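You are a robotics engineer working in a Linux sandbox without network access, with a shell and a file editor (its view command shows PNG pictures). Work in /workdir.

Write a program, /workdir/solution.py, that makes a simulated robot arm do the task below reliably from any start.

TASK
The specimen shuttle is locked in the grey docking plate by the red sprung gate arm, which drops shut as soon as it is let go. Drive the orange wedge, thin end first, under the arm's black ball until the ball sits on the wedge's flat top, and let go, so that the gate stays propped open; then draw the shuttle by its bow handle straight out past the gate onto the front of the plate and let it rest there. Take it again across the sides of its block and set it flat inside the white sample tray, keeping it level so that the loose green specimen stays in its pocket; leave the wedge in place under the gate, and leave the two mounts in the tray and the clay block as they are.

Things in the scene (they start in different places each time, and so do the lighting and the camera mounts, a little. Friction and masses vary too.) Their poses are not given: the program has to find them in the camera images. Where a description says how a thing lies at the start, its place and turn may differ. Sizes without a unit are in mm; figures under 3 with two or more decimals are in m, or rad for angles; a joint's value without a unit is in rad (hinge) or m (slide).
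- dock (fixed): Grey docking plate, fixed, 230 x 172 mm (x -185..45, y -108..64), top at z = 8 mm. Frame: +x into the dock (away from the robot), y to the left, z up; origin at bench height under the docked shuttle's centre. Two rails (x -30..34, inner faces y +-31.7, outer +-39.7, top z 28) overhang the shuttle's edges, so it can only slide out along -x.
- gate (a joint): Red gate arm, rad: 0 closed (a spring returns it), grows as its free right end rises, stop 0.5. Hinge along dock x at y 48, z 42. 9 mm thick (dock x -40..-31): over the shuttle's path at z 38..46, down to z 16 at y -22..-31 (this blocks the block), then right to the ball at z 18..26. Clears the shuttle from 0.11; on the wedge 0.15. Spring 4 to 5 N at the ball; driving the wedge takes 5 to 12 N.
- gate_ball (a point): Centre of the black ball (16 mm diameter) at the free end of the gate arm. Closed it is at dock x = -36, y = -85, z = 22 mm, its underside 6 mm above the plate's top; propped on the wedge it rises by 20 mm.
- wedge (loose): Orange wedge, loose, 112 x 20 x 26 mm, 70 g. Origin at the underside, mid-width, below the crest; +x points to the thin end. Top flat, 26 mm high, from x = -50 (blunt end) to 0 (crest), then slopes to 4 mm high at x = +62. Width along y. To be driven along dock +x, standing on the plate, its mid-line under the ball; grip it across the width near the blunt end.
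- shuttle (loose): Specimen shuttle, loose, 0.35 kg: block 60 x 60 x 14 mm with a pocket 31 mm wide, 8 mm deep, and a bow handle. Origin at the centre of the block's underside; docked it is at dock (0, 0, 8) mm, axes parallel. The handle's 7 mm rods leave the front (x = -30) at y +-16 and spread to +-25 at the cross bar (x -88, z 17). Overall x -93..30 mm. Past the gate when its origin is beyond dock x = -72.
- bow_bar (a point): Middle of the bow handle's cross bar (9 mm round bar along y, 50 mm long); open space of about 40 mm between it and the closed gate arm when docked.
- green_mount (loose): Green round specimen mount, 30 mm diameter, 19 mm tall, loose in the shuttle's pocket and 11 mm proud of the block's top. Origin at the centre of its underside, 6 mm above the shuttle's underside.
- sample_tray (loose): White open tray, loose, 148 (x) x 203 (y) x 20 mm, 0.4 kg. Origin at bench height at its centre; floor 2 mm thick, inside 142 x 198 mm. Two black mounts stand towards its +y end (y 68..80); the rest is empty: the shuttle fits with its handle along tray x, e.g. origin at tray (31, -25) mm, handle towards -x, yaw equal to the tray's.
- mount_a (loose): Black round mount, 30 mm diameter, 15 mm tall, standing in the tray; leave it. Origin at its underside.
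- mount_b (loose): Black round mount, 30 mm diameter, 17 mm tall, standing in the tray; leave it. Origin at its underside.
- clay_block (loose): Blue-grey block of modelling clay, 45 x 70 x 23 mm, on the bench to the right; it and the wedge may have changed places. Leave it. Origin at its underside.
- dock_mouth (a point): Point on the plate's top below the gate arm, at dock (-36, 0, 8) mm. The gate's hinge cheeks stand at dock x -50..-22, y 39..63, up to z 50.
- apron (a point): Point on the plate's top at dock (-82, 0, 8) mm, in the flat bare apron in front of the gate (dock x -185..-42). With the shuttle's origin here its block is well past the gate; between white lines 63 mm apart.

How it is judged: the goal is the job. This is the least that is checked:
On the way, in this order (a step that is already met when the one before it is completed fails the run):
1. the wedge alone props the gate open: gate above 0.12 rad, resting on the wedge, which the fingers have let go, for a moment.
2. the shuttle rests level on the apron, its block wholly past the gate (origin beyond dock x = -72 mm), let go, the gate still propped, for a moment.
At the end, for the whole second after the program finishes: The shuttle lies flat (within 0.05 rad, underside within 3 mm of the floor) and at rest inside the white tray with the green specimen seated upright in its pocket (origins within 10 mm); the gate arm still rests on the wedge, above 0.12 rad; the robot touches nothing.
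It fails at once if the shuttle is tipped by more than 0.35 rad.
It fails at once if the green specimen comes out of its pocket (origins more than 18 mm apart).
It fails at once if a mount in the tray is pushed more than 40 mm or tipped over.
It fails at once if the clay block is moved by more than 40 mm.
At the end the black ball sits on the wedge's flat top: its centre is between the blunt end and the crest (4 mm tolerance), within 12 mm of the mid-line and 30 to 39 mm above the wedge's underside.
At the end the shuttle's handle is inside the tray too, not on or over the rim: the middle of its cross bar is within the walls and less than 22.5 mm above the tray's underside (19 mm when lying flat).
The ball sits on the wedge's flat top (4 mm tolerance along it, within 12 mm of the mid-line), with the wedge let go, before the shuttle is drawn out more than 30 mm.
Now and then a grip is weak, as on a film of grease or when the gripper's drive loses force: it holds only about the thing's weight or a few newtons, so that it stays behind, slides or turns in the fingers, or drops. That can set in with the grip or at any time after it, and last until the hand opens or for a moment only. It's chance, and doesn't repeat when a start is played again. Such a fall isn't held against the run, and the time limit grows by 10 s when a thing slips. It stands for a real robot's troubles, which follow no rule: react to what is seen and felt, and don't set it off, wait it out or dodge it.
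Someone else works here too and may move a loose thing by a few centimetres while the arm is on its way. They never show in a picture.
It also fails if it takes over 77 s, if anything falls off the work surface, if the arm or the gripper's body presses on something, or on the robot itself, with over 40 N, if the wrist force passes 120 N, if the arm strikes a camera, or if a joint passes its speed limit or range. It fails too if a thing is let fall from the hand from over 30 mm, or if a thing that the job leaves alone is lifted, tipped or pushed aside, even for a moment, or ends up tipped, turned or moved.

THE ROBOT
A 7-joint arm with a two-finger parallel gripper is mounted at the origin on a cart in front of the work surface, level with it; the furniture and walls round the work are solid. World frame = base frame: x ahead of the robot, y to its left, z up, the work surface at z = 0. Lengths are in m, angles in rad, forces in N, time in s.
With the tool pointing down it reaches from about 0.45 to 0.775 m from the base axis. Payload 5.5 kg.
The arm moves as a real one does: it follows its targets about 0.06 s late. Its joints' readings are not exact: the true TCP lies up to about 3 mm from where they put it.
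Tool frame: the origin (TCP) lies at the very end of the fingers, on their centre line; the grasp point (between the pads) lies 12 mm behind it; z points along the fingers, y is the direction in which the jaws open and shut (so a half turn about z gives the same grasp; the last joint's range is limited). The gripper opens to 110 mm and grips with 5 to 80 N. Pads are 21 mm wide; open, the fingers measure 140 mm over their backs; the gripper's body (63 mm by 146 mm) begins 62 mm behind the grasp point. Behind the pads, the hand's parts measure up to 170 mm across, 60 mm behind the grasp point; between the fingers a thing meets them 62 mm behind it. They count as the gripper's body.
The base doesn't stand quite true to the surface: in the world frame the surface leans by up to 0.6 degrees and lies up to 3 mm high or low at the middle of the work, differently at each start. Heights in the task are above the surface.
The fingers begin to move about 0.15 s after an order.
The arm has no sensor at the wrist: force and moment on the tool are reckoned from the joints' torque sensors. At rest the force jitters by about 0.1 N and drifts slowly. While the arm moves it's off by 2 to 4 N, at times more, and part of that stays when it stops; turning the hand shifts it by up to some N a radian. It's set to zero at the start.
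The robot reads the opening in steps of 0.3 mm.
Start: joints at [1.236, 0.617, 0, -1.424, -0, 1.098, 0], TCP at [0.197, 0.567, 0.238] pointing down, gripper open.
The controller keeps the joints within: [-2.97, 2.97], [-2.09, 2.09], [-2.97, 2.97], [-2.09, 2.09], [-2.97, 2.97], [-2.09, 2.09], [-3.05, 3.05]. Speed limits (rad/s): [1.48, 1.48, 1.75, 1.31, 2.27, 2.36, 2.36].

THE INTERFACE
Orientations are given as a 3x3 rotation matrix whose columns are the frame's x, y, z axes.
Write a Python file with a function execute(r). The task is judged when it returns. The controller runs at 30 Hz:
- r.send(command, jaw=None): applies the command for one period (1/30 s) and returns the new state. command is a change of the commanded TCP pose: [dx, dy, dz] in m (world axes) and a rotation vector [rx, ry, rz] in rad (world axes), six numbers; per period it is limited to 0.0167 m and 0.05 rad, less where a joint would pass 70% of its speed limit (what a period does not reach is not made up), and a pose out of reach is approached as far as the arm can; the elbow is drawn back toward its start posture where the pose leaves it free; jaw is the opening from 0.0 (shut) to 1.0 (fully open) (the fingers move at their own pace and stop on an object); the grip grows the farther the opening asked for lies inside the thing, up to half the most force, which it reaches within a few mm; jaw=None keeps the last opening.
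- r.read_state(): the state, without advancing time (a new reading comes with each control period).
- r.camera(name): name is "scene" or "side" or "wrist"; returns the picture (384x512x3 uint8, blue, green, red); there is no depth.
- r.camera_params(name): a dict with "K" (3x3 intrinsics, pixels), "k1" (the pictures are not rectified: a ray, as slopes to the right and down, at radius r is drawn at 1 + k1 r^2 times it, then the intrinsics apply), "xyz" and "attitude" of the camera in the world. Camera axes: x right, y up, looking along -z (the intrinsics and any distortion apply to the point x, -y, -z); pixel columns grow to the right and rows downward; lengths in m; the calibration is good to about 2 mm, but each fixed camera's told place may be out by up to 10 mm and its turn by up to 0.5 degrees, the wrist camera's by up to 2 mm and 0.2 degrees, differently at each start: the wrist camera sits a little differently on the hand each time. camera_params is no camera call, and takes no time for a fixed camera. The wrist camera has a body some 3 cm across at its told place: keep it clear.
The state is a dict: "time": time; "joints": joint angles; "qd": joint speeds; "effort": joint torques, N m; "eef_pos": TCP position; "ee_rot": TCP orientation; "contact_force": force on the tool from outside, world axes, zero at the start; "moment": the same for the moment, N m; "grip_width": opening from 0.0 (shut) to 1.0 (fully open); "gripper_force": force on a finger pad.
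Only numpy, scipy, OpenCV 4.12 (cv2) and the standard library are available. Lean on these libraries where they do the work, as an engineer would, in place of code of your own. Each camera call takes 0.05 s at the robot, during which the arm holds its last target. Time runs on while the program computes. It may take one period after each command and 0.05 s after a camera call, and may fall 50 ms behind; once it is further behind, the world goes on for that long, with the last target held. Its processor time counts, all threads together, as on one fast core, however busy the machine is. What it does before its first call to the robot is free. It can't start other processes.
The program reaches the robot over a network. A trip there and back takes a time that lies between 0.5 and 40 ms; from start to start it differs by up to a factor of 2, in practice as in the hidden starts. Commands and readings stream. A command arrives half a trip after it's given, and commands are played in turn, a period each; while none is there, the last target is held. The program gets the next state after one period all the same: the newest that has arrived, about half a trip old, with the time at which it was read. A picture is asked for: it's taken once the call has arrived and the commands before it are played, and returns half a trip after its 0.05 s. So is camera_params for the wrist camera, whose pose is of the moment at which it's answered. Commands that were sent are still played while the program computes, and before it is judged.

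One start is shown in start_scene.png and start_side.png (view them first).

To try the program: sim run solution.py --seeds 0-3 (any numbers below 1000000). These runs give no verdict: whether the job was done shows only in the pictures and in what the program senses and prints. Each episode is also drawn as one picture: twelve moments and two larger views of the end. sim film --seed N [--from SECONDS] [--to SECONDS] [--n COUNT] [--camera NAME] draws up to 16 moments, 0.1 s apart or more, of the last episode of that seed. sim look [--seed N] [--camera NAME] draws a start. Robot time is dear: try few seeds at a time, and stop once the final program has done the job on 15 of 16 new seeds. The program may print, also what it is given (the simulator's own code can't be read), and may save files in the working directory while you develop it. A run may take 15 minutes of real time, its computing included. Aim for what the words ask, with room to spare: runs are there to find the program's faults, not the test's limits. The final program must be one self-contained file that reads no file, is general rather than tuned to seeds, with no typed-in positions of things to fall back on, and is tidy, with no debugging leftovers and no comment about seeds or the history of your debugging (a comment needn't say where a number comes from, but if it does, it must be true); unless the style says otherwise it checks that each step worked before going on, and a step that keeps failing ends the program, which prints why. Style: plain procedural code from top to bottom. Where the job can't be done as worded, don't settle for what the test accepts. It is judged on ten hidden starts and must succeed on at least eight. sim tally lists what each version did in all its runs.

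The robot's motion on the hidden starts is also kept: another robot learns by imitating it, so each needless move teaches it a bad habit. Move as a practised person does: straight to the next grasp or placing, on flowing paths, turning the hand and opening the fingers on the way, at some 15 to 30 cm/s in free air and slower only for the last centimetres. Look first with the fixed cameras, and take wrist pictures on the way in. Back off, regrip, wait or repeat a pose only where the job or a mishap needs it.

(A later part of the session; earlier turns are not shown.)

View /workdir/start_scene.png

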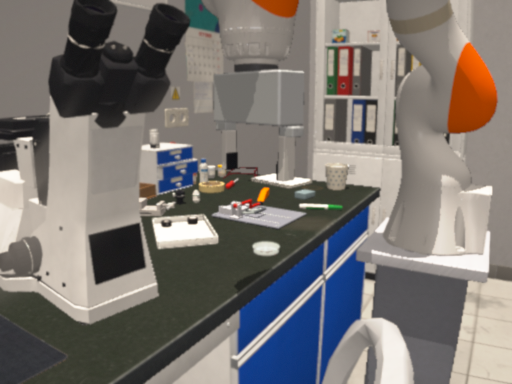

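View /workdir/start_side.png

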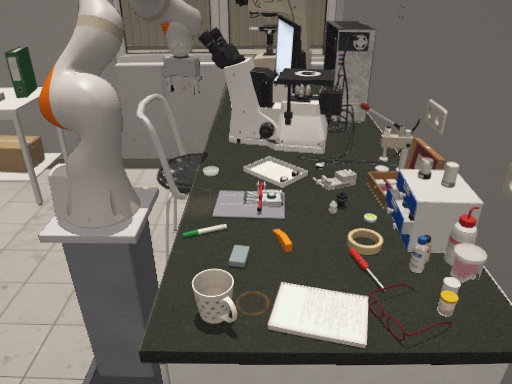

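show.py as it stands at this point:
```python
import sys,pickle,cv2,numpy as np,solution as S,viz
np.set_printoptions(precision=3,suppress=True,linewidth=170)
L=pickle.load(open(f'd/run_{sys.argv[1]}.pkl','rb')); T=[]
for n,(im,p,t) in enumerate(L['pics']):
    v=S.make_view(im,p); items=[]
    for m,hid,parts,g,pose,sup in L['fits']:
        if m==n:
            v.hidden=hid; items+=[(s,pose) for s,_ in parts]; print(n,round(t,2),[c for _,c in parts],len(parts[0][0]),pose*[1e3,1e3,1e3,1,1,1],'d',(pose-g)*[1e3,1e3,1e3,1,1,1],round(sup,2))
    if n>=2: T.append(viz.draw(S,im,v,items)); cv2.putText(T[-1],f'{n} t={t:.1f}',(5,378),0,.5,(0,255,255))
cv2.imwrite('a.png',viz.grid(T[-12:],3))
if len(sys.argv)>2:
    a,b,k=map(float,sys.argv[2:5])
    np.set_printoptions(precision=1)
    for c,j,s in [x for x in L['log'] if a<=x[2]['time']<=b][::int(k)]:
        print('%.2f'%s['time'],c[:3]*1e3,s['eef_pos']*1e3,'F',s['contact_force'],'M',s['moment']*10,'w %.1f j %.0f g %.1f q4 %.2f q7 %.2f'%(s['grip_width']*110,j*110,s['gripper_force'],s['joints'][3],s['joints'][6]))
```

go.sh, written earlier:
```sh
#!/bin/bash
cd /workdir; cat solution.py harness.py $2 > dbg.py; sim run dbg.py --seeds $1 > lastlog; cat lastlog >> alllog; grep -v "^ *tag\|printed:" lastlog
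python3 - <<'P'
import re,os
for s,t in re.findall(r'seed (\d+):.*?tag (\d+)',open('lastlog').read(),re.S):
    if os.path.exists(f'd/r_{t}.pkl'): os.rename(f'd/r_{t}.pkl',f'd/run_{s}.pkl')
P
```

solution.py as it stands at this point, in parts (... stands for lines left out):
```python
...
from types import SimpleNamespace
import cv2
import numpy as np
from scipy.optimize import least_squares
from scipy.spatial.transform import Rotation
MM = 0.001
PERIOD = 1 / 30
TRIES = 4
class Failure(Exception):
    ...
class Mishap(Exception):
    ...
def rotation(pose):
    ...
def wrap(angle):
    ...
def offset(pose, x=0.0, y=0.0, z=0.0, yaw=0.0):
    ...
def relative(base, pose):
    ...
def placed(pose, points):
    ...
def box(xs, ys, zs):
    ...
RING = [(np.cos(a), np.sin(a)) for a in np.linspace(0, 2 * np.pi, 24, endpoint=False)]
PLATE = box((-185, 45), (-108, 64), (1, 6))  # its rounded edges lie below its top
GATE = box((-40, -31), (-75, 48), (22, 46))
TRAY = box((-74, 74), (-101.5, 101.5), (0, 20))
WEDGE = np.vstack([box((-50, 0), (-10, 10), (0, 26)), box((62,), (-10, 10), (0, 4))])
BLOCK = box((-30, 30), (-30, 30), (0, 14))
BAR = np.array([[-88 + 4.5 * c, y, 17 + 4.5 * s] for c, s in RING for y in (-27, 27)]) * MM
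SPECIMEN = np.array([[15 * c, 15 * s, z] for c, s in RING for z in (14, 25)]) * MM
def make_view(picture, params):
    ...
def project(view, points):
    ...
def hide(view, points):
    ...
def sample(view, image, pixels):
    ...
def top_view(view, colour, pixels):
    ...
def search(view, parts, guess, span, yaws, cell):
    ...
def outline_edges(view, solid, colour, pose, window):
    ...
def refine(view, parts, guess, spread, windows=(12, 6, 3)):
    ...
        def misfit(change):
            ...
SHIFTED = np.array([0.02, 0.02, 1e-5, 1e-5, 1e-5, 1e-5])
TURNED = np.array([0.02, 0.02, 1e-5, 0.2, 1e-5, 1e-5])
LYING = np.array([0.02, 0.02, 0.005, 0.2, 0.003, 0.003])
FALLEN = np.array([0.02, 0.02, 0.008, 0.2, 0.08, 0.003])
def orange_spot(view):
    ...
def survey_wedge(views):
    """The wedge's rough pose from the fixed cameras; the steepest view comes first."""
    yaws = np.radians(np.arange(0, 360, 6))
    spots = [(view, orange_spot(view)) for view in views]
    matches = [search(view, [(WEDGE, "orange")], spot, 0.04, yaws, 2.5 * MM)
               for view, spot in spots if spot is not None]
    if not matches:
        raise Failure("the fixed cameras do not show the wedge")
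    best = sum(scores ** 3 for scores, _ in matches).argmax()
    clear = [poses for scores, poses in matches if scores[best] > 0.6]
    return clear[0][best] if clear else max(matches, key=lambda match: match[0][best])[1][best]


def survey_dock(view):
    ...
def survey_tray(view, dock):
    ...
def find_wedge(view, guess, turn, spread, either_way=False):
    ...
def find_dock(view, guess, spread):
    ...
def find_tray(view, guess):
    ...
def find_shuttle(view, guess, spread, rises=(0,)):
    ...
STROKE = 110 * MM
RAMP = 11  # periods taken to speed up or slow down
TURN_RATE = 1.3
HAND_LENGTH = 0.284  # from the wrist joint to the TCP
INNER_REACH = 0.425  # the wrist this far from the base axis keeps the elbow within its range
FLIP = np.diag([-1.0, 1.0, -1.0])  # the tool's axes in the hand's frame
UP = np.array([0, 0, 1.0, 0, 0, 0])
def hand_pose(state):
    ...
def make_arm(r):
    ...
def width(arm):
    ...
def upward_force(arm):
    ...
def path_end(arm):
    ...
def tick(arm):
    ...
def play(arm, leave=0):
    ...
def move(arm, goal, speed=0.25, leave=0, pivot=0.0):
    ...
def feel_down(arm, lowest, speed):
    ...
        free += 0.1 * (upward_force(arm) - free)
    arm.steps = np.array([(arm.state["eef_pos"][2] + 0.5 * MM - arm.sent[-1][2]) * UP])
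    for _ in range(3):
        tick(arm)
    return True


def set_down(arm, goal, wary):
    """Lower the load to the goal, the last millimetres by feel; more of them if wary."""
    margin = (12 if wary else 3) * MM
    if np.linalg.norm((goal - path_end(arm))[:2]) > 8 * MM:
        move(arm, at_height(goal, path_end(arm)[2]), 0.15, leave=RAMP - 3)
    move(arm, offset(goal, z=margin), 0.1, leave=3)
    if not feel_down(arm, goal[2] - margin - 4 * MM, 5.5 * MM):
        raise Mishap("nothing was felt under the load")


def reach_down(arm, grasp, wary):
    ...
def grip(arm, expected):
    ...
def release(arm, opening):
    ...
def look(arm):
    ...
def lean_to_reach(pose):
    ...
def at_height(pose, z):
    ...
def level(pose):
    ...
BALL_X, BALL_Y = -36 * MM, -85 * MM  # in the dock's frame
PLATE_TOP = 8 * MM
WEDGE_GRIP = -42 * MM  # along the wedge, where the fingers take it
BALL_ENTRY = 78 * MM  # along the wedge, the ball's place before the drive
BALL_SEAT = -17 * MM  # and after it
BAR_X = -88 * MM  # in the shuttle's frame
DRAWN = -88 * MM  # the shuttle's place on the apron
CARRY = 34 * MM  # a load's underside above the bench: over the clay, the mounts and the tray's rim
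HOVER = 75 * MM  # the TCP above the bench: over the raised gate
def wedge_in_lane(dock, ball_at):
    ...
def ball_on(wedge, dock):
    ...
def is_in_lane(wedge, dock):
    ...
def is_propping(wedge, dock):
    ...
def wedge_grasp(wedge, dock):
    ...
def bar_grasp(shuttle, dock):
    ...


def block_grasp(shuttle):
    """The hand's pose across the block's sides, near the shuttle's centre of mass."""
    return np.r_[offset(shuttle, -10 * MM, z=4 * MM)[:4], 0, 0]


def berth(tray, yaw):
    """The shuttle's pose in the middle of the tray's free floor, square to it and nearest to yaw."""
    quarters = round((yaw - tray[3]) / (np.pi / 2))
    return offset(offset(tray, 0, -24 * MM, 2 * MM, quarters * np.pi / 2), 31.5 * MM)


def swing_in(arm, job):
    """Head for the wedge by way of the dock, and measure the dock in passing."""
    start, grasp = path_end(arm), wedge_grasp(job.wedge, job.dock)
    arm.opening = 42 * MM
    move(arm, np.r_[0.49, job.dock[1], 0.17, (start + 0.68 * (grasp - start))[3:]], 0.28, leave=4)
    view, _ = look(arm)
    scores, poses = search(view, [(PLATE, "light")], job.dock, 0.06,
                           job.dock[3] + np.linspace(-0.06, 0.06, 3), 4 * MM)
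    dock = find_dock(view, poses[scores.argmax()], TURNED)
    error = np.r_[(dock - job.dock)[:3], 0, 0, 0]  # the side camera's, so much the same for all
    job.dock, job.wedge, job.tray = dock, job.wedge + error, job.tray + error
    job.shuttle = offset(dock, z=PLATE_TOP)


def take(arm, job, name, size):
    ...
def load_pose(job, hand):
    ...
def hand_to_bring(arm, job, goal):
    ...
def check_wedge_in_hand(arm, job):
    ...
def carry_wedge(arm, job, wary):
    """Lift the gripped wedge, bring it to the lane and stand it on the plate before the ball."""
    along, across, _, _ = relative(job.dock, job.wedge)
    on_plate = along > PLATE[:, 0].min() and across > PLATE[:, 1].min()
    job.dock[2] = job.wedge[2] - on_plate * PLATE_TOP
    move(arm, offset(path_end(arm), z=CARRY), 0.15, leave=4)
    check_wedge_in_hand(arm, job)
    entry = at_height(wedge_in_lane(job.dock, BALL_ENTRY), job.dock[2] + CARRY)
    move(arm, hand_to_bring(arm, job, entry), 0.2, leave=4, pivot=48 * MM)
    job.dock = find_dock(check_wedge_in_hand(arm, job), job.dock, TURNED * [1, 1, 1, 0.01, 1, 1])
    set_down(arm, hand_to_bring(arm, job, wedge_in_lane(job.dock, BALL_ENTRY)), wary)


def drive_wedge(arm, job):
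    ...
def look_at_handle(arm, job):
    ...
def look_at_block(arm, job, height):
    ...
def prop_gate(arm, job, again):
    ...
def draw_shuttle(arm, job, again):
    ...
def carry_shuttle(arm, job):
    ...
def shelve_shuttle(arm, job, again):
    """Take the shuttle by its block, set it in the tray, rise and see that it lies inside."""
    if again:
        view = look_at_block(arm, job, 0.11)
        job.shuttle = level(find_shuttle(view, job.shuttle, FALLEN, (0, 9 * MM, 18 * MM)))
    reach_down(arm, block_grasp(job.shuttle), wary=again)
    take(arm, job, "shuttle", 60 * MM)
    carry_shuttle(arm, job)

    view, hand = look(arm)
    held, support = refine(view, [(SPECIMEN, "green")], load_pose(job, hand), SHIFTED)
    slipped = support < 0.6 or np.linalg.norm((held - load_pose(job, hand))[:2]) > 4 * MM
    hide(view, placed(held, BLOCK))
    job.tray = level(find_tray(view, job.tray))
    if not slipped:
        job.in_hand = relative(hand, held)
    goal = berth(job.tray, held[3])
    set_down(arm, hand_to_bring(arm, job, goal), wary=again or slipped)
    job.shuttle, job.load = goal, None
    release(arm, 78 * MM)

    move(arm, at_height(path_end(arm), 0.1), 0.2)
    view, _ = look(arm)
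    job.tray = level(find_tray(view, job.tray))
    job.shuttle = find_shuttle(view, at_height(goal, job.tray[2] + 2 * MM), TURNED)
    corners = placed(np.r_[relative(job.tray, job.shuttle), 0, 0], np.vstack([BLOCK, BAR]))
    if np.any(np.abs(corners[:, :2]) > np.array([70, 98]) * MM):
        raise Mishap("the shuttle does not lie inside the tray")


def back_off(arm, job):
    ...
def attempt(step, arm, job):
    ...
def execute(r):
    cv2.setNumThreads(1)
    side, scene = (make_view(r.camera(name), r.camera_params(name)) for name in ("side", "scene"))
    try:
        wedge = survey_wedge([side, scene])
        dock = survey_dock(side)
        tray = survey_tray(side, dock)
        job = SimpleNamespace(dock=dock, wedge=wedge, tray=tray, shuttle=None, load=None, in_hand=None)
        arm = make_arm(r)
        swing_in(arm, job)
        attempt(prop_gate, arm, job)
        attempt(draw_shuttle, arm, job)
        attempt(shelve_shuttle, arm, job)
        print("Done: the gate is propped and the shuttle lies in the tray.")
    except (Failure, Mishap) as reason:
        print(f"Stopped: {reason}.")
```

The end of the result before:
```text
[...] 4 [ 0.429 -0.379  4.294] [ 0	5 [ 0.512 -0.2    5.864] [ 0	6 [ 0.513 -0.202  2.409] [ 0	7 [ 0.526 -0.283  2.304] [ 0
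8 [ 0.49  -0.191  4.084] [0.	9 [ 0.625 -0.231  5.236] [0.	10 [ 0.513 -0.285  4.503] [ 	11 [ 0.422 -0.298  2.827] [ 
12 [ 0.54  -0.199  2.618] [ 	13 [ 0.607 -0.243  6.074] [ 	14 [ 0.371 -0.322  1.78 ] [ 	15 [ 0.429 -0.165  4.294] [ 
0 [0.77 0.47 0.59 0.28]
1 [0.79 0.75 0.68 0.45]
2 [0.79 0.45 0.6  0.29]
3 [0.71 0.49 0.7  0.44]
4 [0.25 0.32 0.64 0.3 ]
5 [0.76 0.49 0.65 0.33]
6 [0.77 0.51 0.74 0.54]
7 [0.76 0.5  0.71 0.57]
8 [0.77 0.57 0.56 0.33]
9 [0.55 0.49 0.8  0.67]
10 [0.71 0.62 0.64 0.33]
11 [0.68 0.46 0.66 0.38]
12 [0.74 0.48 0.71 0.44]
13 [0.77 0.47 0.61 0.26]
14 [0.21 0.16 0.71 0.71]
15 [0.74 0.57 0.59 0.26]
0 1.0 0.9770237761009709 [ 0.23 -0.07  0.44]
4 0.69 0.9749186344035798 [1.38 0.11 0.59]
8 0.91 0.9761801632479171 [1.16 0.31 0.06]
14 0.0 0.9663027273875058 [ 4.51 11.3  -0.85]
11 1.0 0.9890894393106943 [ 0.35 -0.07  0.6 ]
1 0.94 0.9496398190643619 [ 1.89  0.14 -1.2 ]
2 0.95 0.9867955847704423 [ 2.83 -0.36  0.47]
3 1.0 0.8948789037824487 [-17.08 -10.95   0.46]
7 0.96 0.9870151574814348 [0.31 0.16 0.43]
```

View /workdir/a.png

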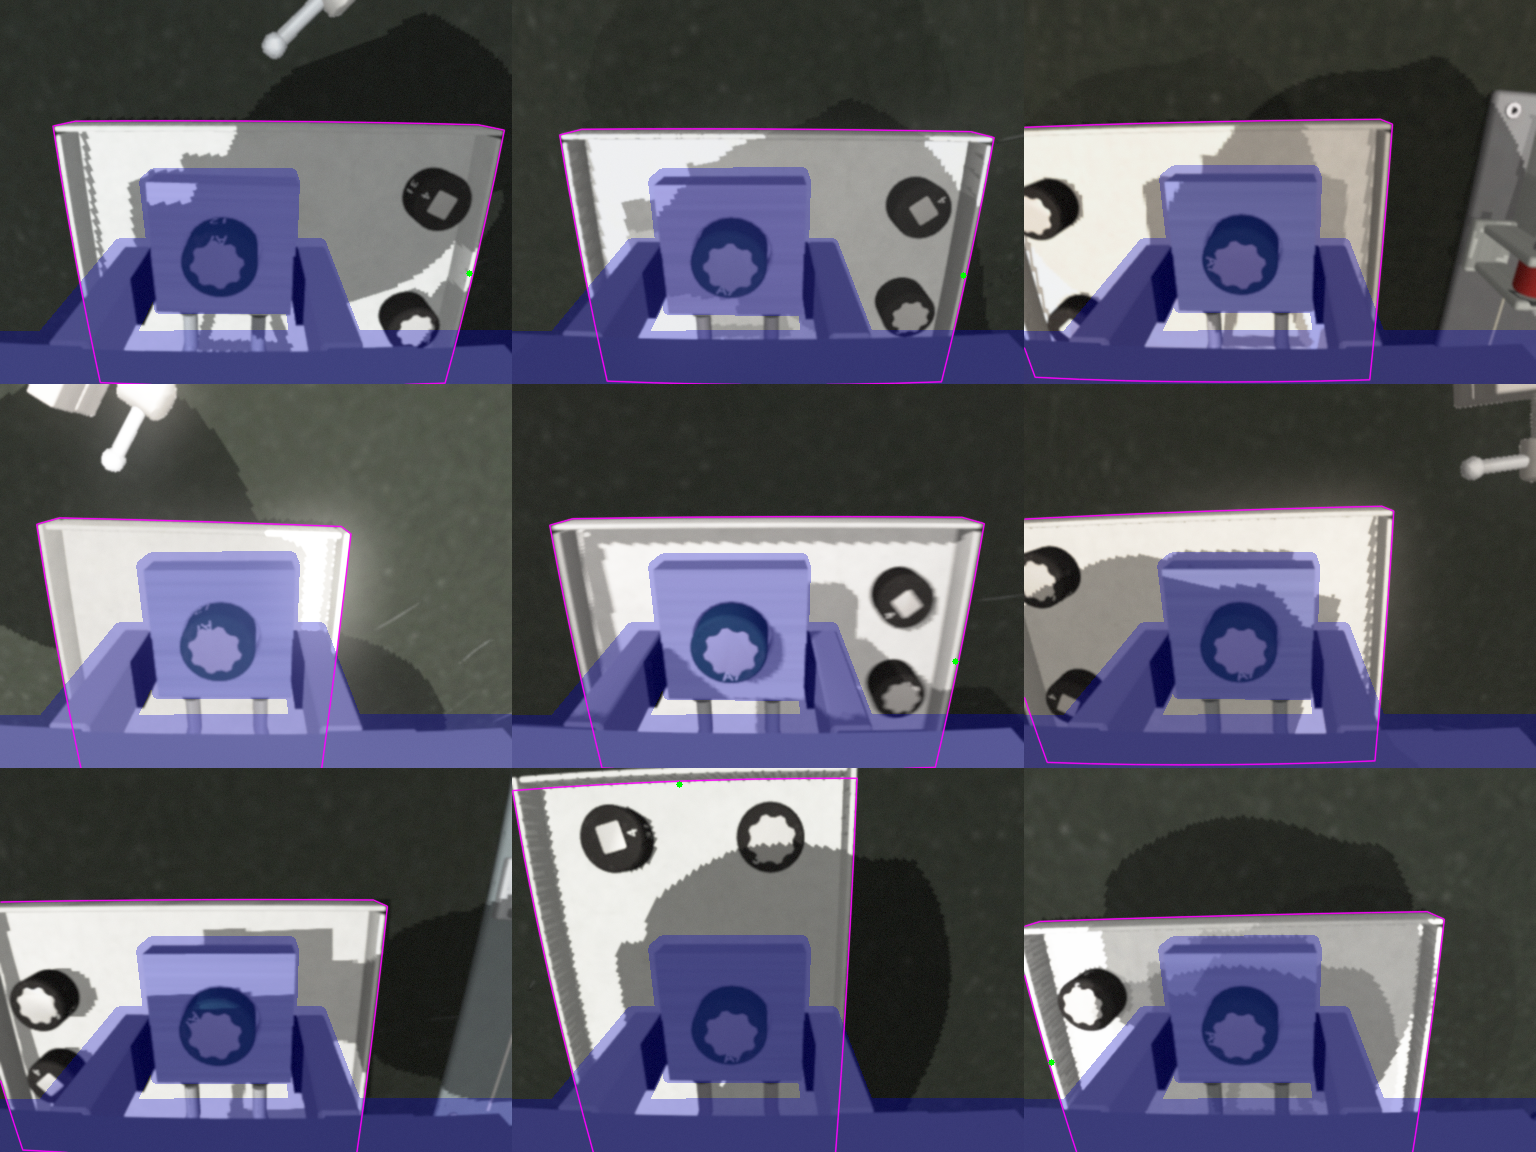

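```bash
cd /workdir; python3 - <<'E'
s=open('solution.py').read()
def rep(a,b):
    global s
    assert s.count(a)==1,(s.count(a),a); s=s.replace(a,b)
def between(a,b,new):
    global s
    i=s.index(a); j=s.index(b,i); s=s[:i]+new+s[j:]
between("def berth","def swing_in",'''def berth(tray, yaw):
    """The shuttle's pose in the middle of the tray's free floor, square to it and nearest to yaw.

    The block never faces the mounts: the camera could see neither end wall of the tray then.
    """
    turn = min(wrap(tray[3] + np.radians([0, 180, 270]) - yaw), key=abs)
    return offset(offset(tray, 0, -23 * MM, 2 * MM, yaw + turn - tray[3]), 31.5 * MM)


''')
rep('''def set_down(arm, goal, wary):
    """Lower the load to the goal, the last millimetres by feel; more of them if wary."""
    margin = (12 if wary else 3) * MM
''','''def set_down(arm, goal, margin, speed):
    """Lower the load to the goal, by feel and at the given speed from `margin` above it."""
''')
rep("goal[2] - margin - 4 * MM, 5.5 * MM)","goal[2] - margin - 4 * MM, speed)")
rep("wedge_in_lane(job.dock, BALL_ENTRY)), wary)","wedge_in_lane(job.dock, BALL_ENTRY)),\n             (12 if wary else 3) * MM, 5.5 * MM)")
rep("goal), wary=again or slipped)","goal), (14 if again or slipped else 6) * MM, 9 * MM)")
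rep("scores[best] > 0.6]","scores[best] > 0.45]")
rep('''        tray = survey_tray(side, dock)
''','''        tray = survey_tray(side, dock)
''')
rep('''    error = np.r_[(dock - job.dock)[:3], 0, 0, 0]''','''    error = np.r_[(dock - job.dock)[:2], 0, 0, 0, 0]''')
rep('''    job.tray = level(find_tray(view, job.tray))
    if not slipped''','''    job.tray = level(find_tray(view, at_height(job.tray, job.dock[2])))
    if not slipped''')
open('solution.py','w').write(s)
E
./go.sh 14; ./go.sh 3; ./go.sh 20-27
```

```text
seed 14: ran (26.12 s, 0.4 s of it while the program computed)
  peaks (forces smoothed over 0.04 s; joint_speed as a share of its limit): {'wrist_N': 17.32, 'joint_speed': 0.52}
    Done: the gate is propped and the shuttle lies in the tray.
seed 14 drawn, picture: /workdir/pics/film_44_14.png
1 run
seed 3: ran (31.77 s, 0.46 s of it while the program computed)
  peaks (forces smoothed over 0.04 s; joint_speed as a share of its limit): {'wrist_N': 29.15, 'joint_speed': 0.51}; upsets: ['wedge was moved 25 mm at 2.9 s']
    prop_gate: the wedge has slipped in the fingers.
    Done: the gate is propped and the shuttle lies in the tray.
seed 3 drawn, picture: /workdir/pics/film_45_3.png
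1 run
seed 20: ran (25.06 s, 0.42 s of it while the program computed)
  peaks (forces smoothed over 0.04 s; joint_speed as a share of its limit): {'wrist_N': 20.96, 'joint_speed': 0.48}; upsets: ['wedge was moved 26 mm at 3.3 s']
    Done: the gate is propped and the shuttle lies in the tray.
seed 21: ran (25.24 s, 0.43 s of it while the program computed)
  peaks (forces smoothed over 0.04 s; joint_speed as a share of its limit): {'wrist_N': 17.93, 'joint_speed': 0.52}
    Done: the gate is propped and the shuttle lies in the tray.
seed 22: ran (26.36 s, 0.42 s of it while the program computed)
  peaks (forces smoothed over 0.04 s; joint_speed as a share of its limit): {'wrist_N': 21.08, 'joint_speed': 0.49}
    Done: the gate is propped and the shuttle lies in the tray.
seed 23: ran (23.94 s, 0.42 s of it while the program computed)
  peaks (forces smoothed over 0.04 s; joint_speed as a share of its limit): {'wrist_N': 21.55, 'joint_speed': 0.48}; upsets: ['wedge was moved 27 mm at 2.9 s']
    Done: the gate is propped and the shuttle lies in the tray.
seed 24: ran (14.69 s, 0.15 s of it while the program computed)
  peaks (forces smoothed over 0.04 s; joint_speed as a share of its limit): {'wrist_N': 82.71, 'joint_speed': 0.49}; upsets: ['wedge was moved 35 mm at 2.9 s']
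    prop_gate: the hand ran into something.
    prop_gate: the hand ran into something.
    prop_gate: the hand ran into something.
    prop_gate: the hand ran into something.
    Stopped: prop_gate failed 4 times.
seed 25: ran (25.4 s, 0.4 s of it while the program computed)
  peaks (forces smoothed over 0.04 s; joint_speed as a share of its limit): {'wrist_N': 25.3, 'joint_speed': 0.51}
    Done: the gate is propped and the shuttle lies in the tray.
seed 26: ran (25.95 s, 0.42 s of it while the program computed)
  peaks (forces smoothed over 0.04 s; joint_speed as a share of its limit): {'wrist_N': 17.21, 'joint_speed': 0.57}
    Done: the gate is propped and the shuttle lies in the tray.
seed 27: ran (23.9 s, 0.41 s of it while the program computed)
  peaks (forces smoothed over 0.04 s; joint_speed as a share of its limit): {'wrist_N': 22.67, 'joint_speed': 0.48}; upsets: ['wedge was moved 32 mm at 3.0 s']
    Done: the gate is propped and the shuttle lies in the tray.
seed 20 drawn, picture: /workdir/pics/film_53_20.png
seed 21 drawn, picture: /workdir/pics/film_53_21.png
seed 22 drawn, picture: /workdir/pics/film_53_22.png
seed 23 drawn, picture: /workdir/pics/film_53_23.png
seed 24 drawn, picture: /workdir/pics/film_53_24.png
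seed 25 drawn, picture: /workdir/pics/film_53_25.png
seed 26 drawn, picture: /workdir/pics/film_53_26.png
seed 27 drawn, picture: /workdir/pics/film_53_27.png
8 run
```

```bash
cd /workdir; python3 stat.py_ 3 24; python3 show.py 3 >/dev/null; cp a.png b.png; python3 show.py 24 4 7 2 | grep F; sim film --seed 24 --from 4.3 --to 6.2 --n 6 --camera side
```

View /workdir/a.png

View /workdir/b.png

View /workdir/pics/film_53_24.png

```text
== seed 3
2 2.9s dock s=0.80 z=0.0 d=[-0.8 -1.2  0.  -0.5] |
3 4.2s orange s=0.98 z=-3.3 d=[-1.5  0.8 -3.3 -2. ] |
4 6.3s orange s=0.97 z=23.6 d=[ 0.9  0.2 -0.   2.8] |
5 8.8s orange s=0.81 z=17.1 d=[ -6.8  -1.7 -13.6  -4.1] |
6 14.5s orange s=0.97 z=4.6 d=[0.  0.5 4.  1.1] |
7 17.6s orange s=0.86 z=4.6 d=[2.7 0.1 0.  0.8] |
8 19.7s dock s=0.80 z=-1.0 d=[-1.1  0.4  2.4  0.4] |
8 19.7s green+dark s=0.55 z=7.0 d=[-0.2  1.3 -0.   0.4] |
8 19.7s green s=0.86 z=7.0 d=[-1.2 -1.  -0.  -0. ] |
8 19.7s orange s=0.82 z=7.0 d=[ 1.2 -0.6  0.  -0. ] |
9 24.2s green+dark s=0.45 z=7.0 d=[-0.5  0.4 -0.   6.4] |
9 24.2s green s=0.90 z=7.0 d=[-0.7  0.4 -0.   0. ] |
10 27.8s green s=0.88 z=33.0 d=[-0.2 -1.5 -0.   0. ] |
10 27.8s tray s=0.97 z=-3.0 d=[-2.8 -1.5 -2.  -0.2] |
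11 30.3s tray s=0.97 z=-0.9 d=[ 0.9 -2.6  2.  -0.3] |
11 30.3s green+dark s=0.51 z=1.1 d=[ 1.1 -2.4  0.   0.9] |
11 30.3s green s=0.90 z=1.1 d=[-0.6  0.7 -0.  -0. ] |
q4 min -1.98 q7 -2.94 1.51
== seed 24
2 3.0s dock s=0.99 z=-0.0 d=[ 1.8  1.  -0.  -0.5] |
3 4.1s orange s=0.93 z=-2.7 d=[-0.6  0.8 -2.7 -1.5] |
4 6.7s orange s=0.93 z=-3.9 d=[ 2.4  1.5 -1.2 -1.8] |
5 9.1s orange s=0.94 z=-3.7 d=[ 0.   0.1  0.3 -1.7] |
6 11.4s orange s=0.94 z=-3.7 d=[ 0.   0.  -0.1 -1.7] |
q4 min -2.01 q7 -0.86 0.00
4.01 [ 0.  -3.5 -1.3] [ 490.5 -218.2  106.1] F [ 0.6 -0.1 -2.9] M [-1.   2.3  3.8] w 42.1 j 42 g 0.0 q4 -1.71 q7 -0.85
4.15 [-0.1 -1.2 -0.6] [ 490.3 -231.5  101.2] F [-2.3  2.9 -0.3] M [1.3 2.3 2.3] w 42.1 j 42 g 0.0 q4 -1.70 q7 -0.84
4.22 [-0.7 -0.3 -1.1] [ 490.4 -233.5  100.3] F [-1.8 -0.9 -0.8] M [-0.6  1.9  0. ] w 42.1 j 42 g 0.0 q4 -1.69 q7 -0.84
4.28 [-1.5 -0.5 -2.4] [ 489.8 -235.1   98.8] F [-0.9  1.4  2.2] M [ 0.6 -1.5  2.9] w 42.1 j 42 g 0.0 q4 -1.69 q7 -0.84
4.35 [-2.2 -0.7 -3.6] [ 487.8 -235.8   95.5] F [0.2 1.4 2.3] M [ 0.6 -1.5  1.7] w 42.1 j 42 g 0.0 q4 -1.70 q7 -0.84
4.42 [-2.5 -0.8 -4.1] [ 484.3 -237.    89.7] F [-1.6  2.3  1. ] M [0.9 0.4 3.4] w 42.1 j 42 g 0.0 q4 -1.71 q7 -0.84
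4.48 [-2.6 -0.8 -4.1] [ 479.6 -238.4   82.1] F [-0.6  1.7 -1.4] M [0.4 2.8 2.5] w 42.1 j 42 g 0.0 q4 -1.72 q7 -0.84
4.55 [-2.5 -0.8 -4.1] [ 474.4 -240.1   73.9] F [-0.1  1.3 -1.8] M [0.2 3.  1.8] w 42.1 j 42 g 0.0 q4 -1.73 q7 -0.85
4.62 [-2.2 -0.7 -3.6] [ 469.3 -241.7   65.6] F [-0.   1.9 -1. ] M [0.5 1.1 2.6] w 42.1 j 42 g 0.0 q4 -1.74 q7 -0.85
4.68 [-1.5 -0.5 -2.5] [ 464.4 -243.2   57.9] F [-2.7  2.9 -0.7] M [1.  0.8 4.5] w 42.1 j 42 g 0.0 q4 -1.75 q7 -0.85
4.75 [-0.7 -0.2 -1.6] [ 460.5 -244.4   51.6] F [-2.4  1.8 -1. ] M [0.7 0.6 3.2] w 42.1 j 42 g 0.0 q4 -1.76 q7 -0.86
4.82 [-0.1 -0.  -1.7] [ 458.1 -245.2   47.4] F [-1.2  1.4  0.3] M [ 0.6 -0.8  2.6] w 42.1 j 42 g 0.0 q4 -1.77 q7 -0.86
4.88 [ 0.   0.  -2.7] [ 457.3 -245.5   44.2] F [-0.8  2.2  1.2] M [ 0.9 -0.6  3.4] w 42.1 j 42 g 0.0 q4 -1.77 q7 -0.85
4.95 [ 0.   0.  -3.4] [ 457.3 -245.6   40. ] F [-0.4  2.2  3.4] M [ 1.  -3.2  3.3] w 42.1 j 42 g 0.0 q4 -1.77 q7 -0.85
5.02 [ 0.   0.  -3.6] [ 457.3 -245.6   34. ] F [-1.6  3.4  2. ] M [ 1.4 -1.6  5.1] w 42.1 j 42 g 0.0 q4 -1.77 q7 -0.85
5.08 [ 0.   0.  -3.4] [ 457.3 -245.6   27. ] F [-0.6  4.1 -0.7] M [1.4 1.4 6.2] w 42.1 j 42 g 0.0 q4 -1.76 q7 -0.85
5.15 [ 0.   0.  -2.7] [ 457.3 -245.5   19.8] F [-1.4  3.3 -1.8] M [1.  2.5 5.1] w 42.1 j 42 g 0.0 q4 -1.76 q7 -0.85
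5.22 [ 0.   0.  -1.5] [ 457.2 -245.5   13.6] F [-1.   3.9 -2.9] M [1.2 3.1 5.9] w 42.1 j 42 g 0.0 q4 -1.76 q7 -0.84
5.28 [ 0.   0.  -0.5] [ 457.6 -245.7    9.5] F [ 4.4  4.1 59.1] M [17.8  0.2  2.6] w 42.1 j 42 g 30.6 q4 -1.76 q7 -0.84
5.35 [0.  0.  3.9] [ 459.  -246.1    8.6] F [13.   2.5 55.6] M [ 16.7 -12.5  -0.1] w 42.1 j 42 g 29.9 q4 -1.76 q7 -0.84
5.42 [0. 0. 0.] [ 457.7 -245.6   11.9] F [-1.1  2.4  2.5] M [0.9 2.3 2.8] w 42.1 j 42 g 0.2 q4 -1.76 q7 -0.83
5.48 [0. 0. 0.] [ 457.5 -245.6   14.3] F [-0.1  2.9 -1. ] M [0.8 3.1 4.2] w 42.1 j 62 g 0.0 q4 -1.76 q7 -0.83
5.55 [0. 0. 0.] [ 457.3 -245.6   14.4] F [-0.2  3.  -2.2] M [0.9 3.4 4.3] w 42.1 j 62 g 0.0 q4 -1.76 q7 -0.83
5.62 [0. 0. 0.] [ 457.3 -245.5   14.3] F [-0.2  2.9 -2.1] M [0.9 3.2 4.3] w 42.1 j 62 g 0.0 q4 -1.76 q7 -0.82
5.68 [0. 0. 0.] [ 457.3 -245.5   14.3] F [-0.1  2.9 -2.2] M [0.8 3.3 4.3] w 50.9 j 62 g 0.0 q4 -1.76 q7 -0.82
5.75 [0.  0.  0.1] [ 457.2 -245.5   14.3] F [-0.2  2.8 -2.1] M [0.9 3.2 4.2] w 59.4 j 62 g 0.0 q4 -1.76 q7 -0.82
5.82 [0.  0.  0.6] [ 457.2 -245.5   14.3] F [-0.1  2.9 -2.5] M [0.9 3.4 4.4] w 61.5 j 62 g 0.0 q4 -1.76 q7 -0.81
5.88 [0.  0.  1.9] [ 457.2 -245.5   14.9] F [-0.3  3.4 -2.9] M [1.  2.8 5. ] w 62.0 j 62 g 0.0 q4 -1.76 q7 -0.81
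5.95 [0.  0.  3.5] [ 457.1 -245.5   17.2] F [-0.9  1.9 -3.2] M [0.5 2.9 2.8] w 62.0 j 62 g 0.0 q4 -1.76 q7 -0.81
6.02 [0.  0.  4.4] [ 457.1 -245.5   22.3] F [-0.2 -0.2 -3.5] M [-0.3  3.1 -0.4] w 62.0 j 62 g 0.0 q4 -1.76 q7 -0.80
6.08 [0.  0.  4.7] [ 457.1 -245.4   30. ] F [-1.2  1.6 -1.8] M [0.5 1.9 2.4] w 62.0 j 62 g 0.0 q4 -1.77 q7 -0.80
6.15 [0.  0.  4.7] [ 457.2 -245.5   39. ] F [ 0.5  0.3 -1.1] M [0.1 1.3 0.6] w 62.0 j 62 g 0.0 q4 -1.77 q7 -0.79
6.22 [0.  0.  4.4] [ 457.2 -245.5   48.4] F [ 0.2  0.6 -1.4] M [0.2 2.  1.1] w 62.0 j 62 g 0.0 q4 -1.77 q7 -0.79
6.28 [0.  0.  3.5] [ 457.3 -245.5   57.6] F [-0.6  0.3  0.1] M [0.2 0.9 0.4] w 62.0 j 62 g 0.0 q4 -1.77 q7 -0.79
6.35 [0. 0. 2.] [ 457.3 -245.6   65.7] F [-0.7  1.3  0.9] M [0.5 1.  2.2] w 62.0 j 42 g 0.0 q4 -1.77 q7 -0.78
6.42 [0.  0.  1.8] [ 457.4 -245.6   71.5] F [-1.5  1.   0. ] M [0.3 2.4 1.8] w 62.0 j 42 g 0.0 q4 -1.77 q7 -0.78
6.48 [0.  0.  3.1] [ 457.3 -245.6   75.3] F [-0.9  2.6 -1.9] M [0.8 2.2 4. ] w 62.0 j 42 g 0.0 q4 -1.77 q7 -0.77
6.55 [0. 0. 4.] [ 457.2 -245.5   79.9] F [-0.6  2.3 -1.1] M [ 0.9 -0.4  3.4] w 53.3 j 42 g 0.0 q4 -1.77 q7 -0.77
6.62 [0. 0. 3.] [ 457.2 -245.5   86.7] F [-0.2  1.9 -0.2] M [0.8 0.2 2.9] w 44.8 j 42 g 0.0 q4 -1.77 q7 -0.77
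6.77 [-0.  -0.   0.9] [ 457.4 -245.7   96.5] F [ 0.8  2.  -2.7] M [0.7 1.3 3.1] w 42.1 j 42 g 0.0 q4 -1.77 q7 -0.76
6.83 [-0.  -0.  -1.2] [ 457.3 -245.5   98.4] F [-0.2  1.7 -0.2] M [0.5 2.5 2.4] w 42.1 j 42 g 0.0 q4 -1.77 q7 -0.76
6.90 [-0.  -0.  -2.9] [ 457.4 -245.6   98.3] F [ 0.6  1.  -0. ] M [0.2 3.  1.5] w 42.1 j 42 g 0.0 q4 -1.77 q7 -0.76
6.97 [-0.  -0.1 -4.3] [ 457.4 -245.7   94.6] F [-0.4  1.2  1.5] M [0.4 0.8 1.8] w 42.1 j 42 g 0.0 q4 -1.77 q7 -0.76
picture: /workdir/pics/part_1_24.png
```

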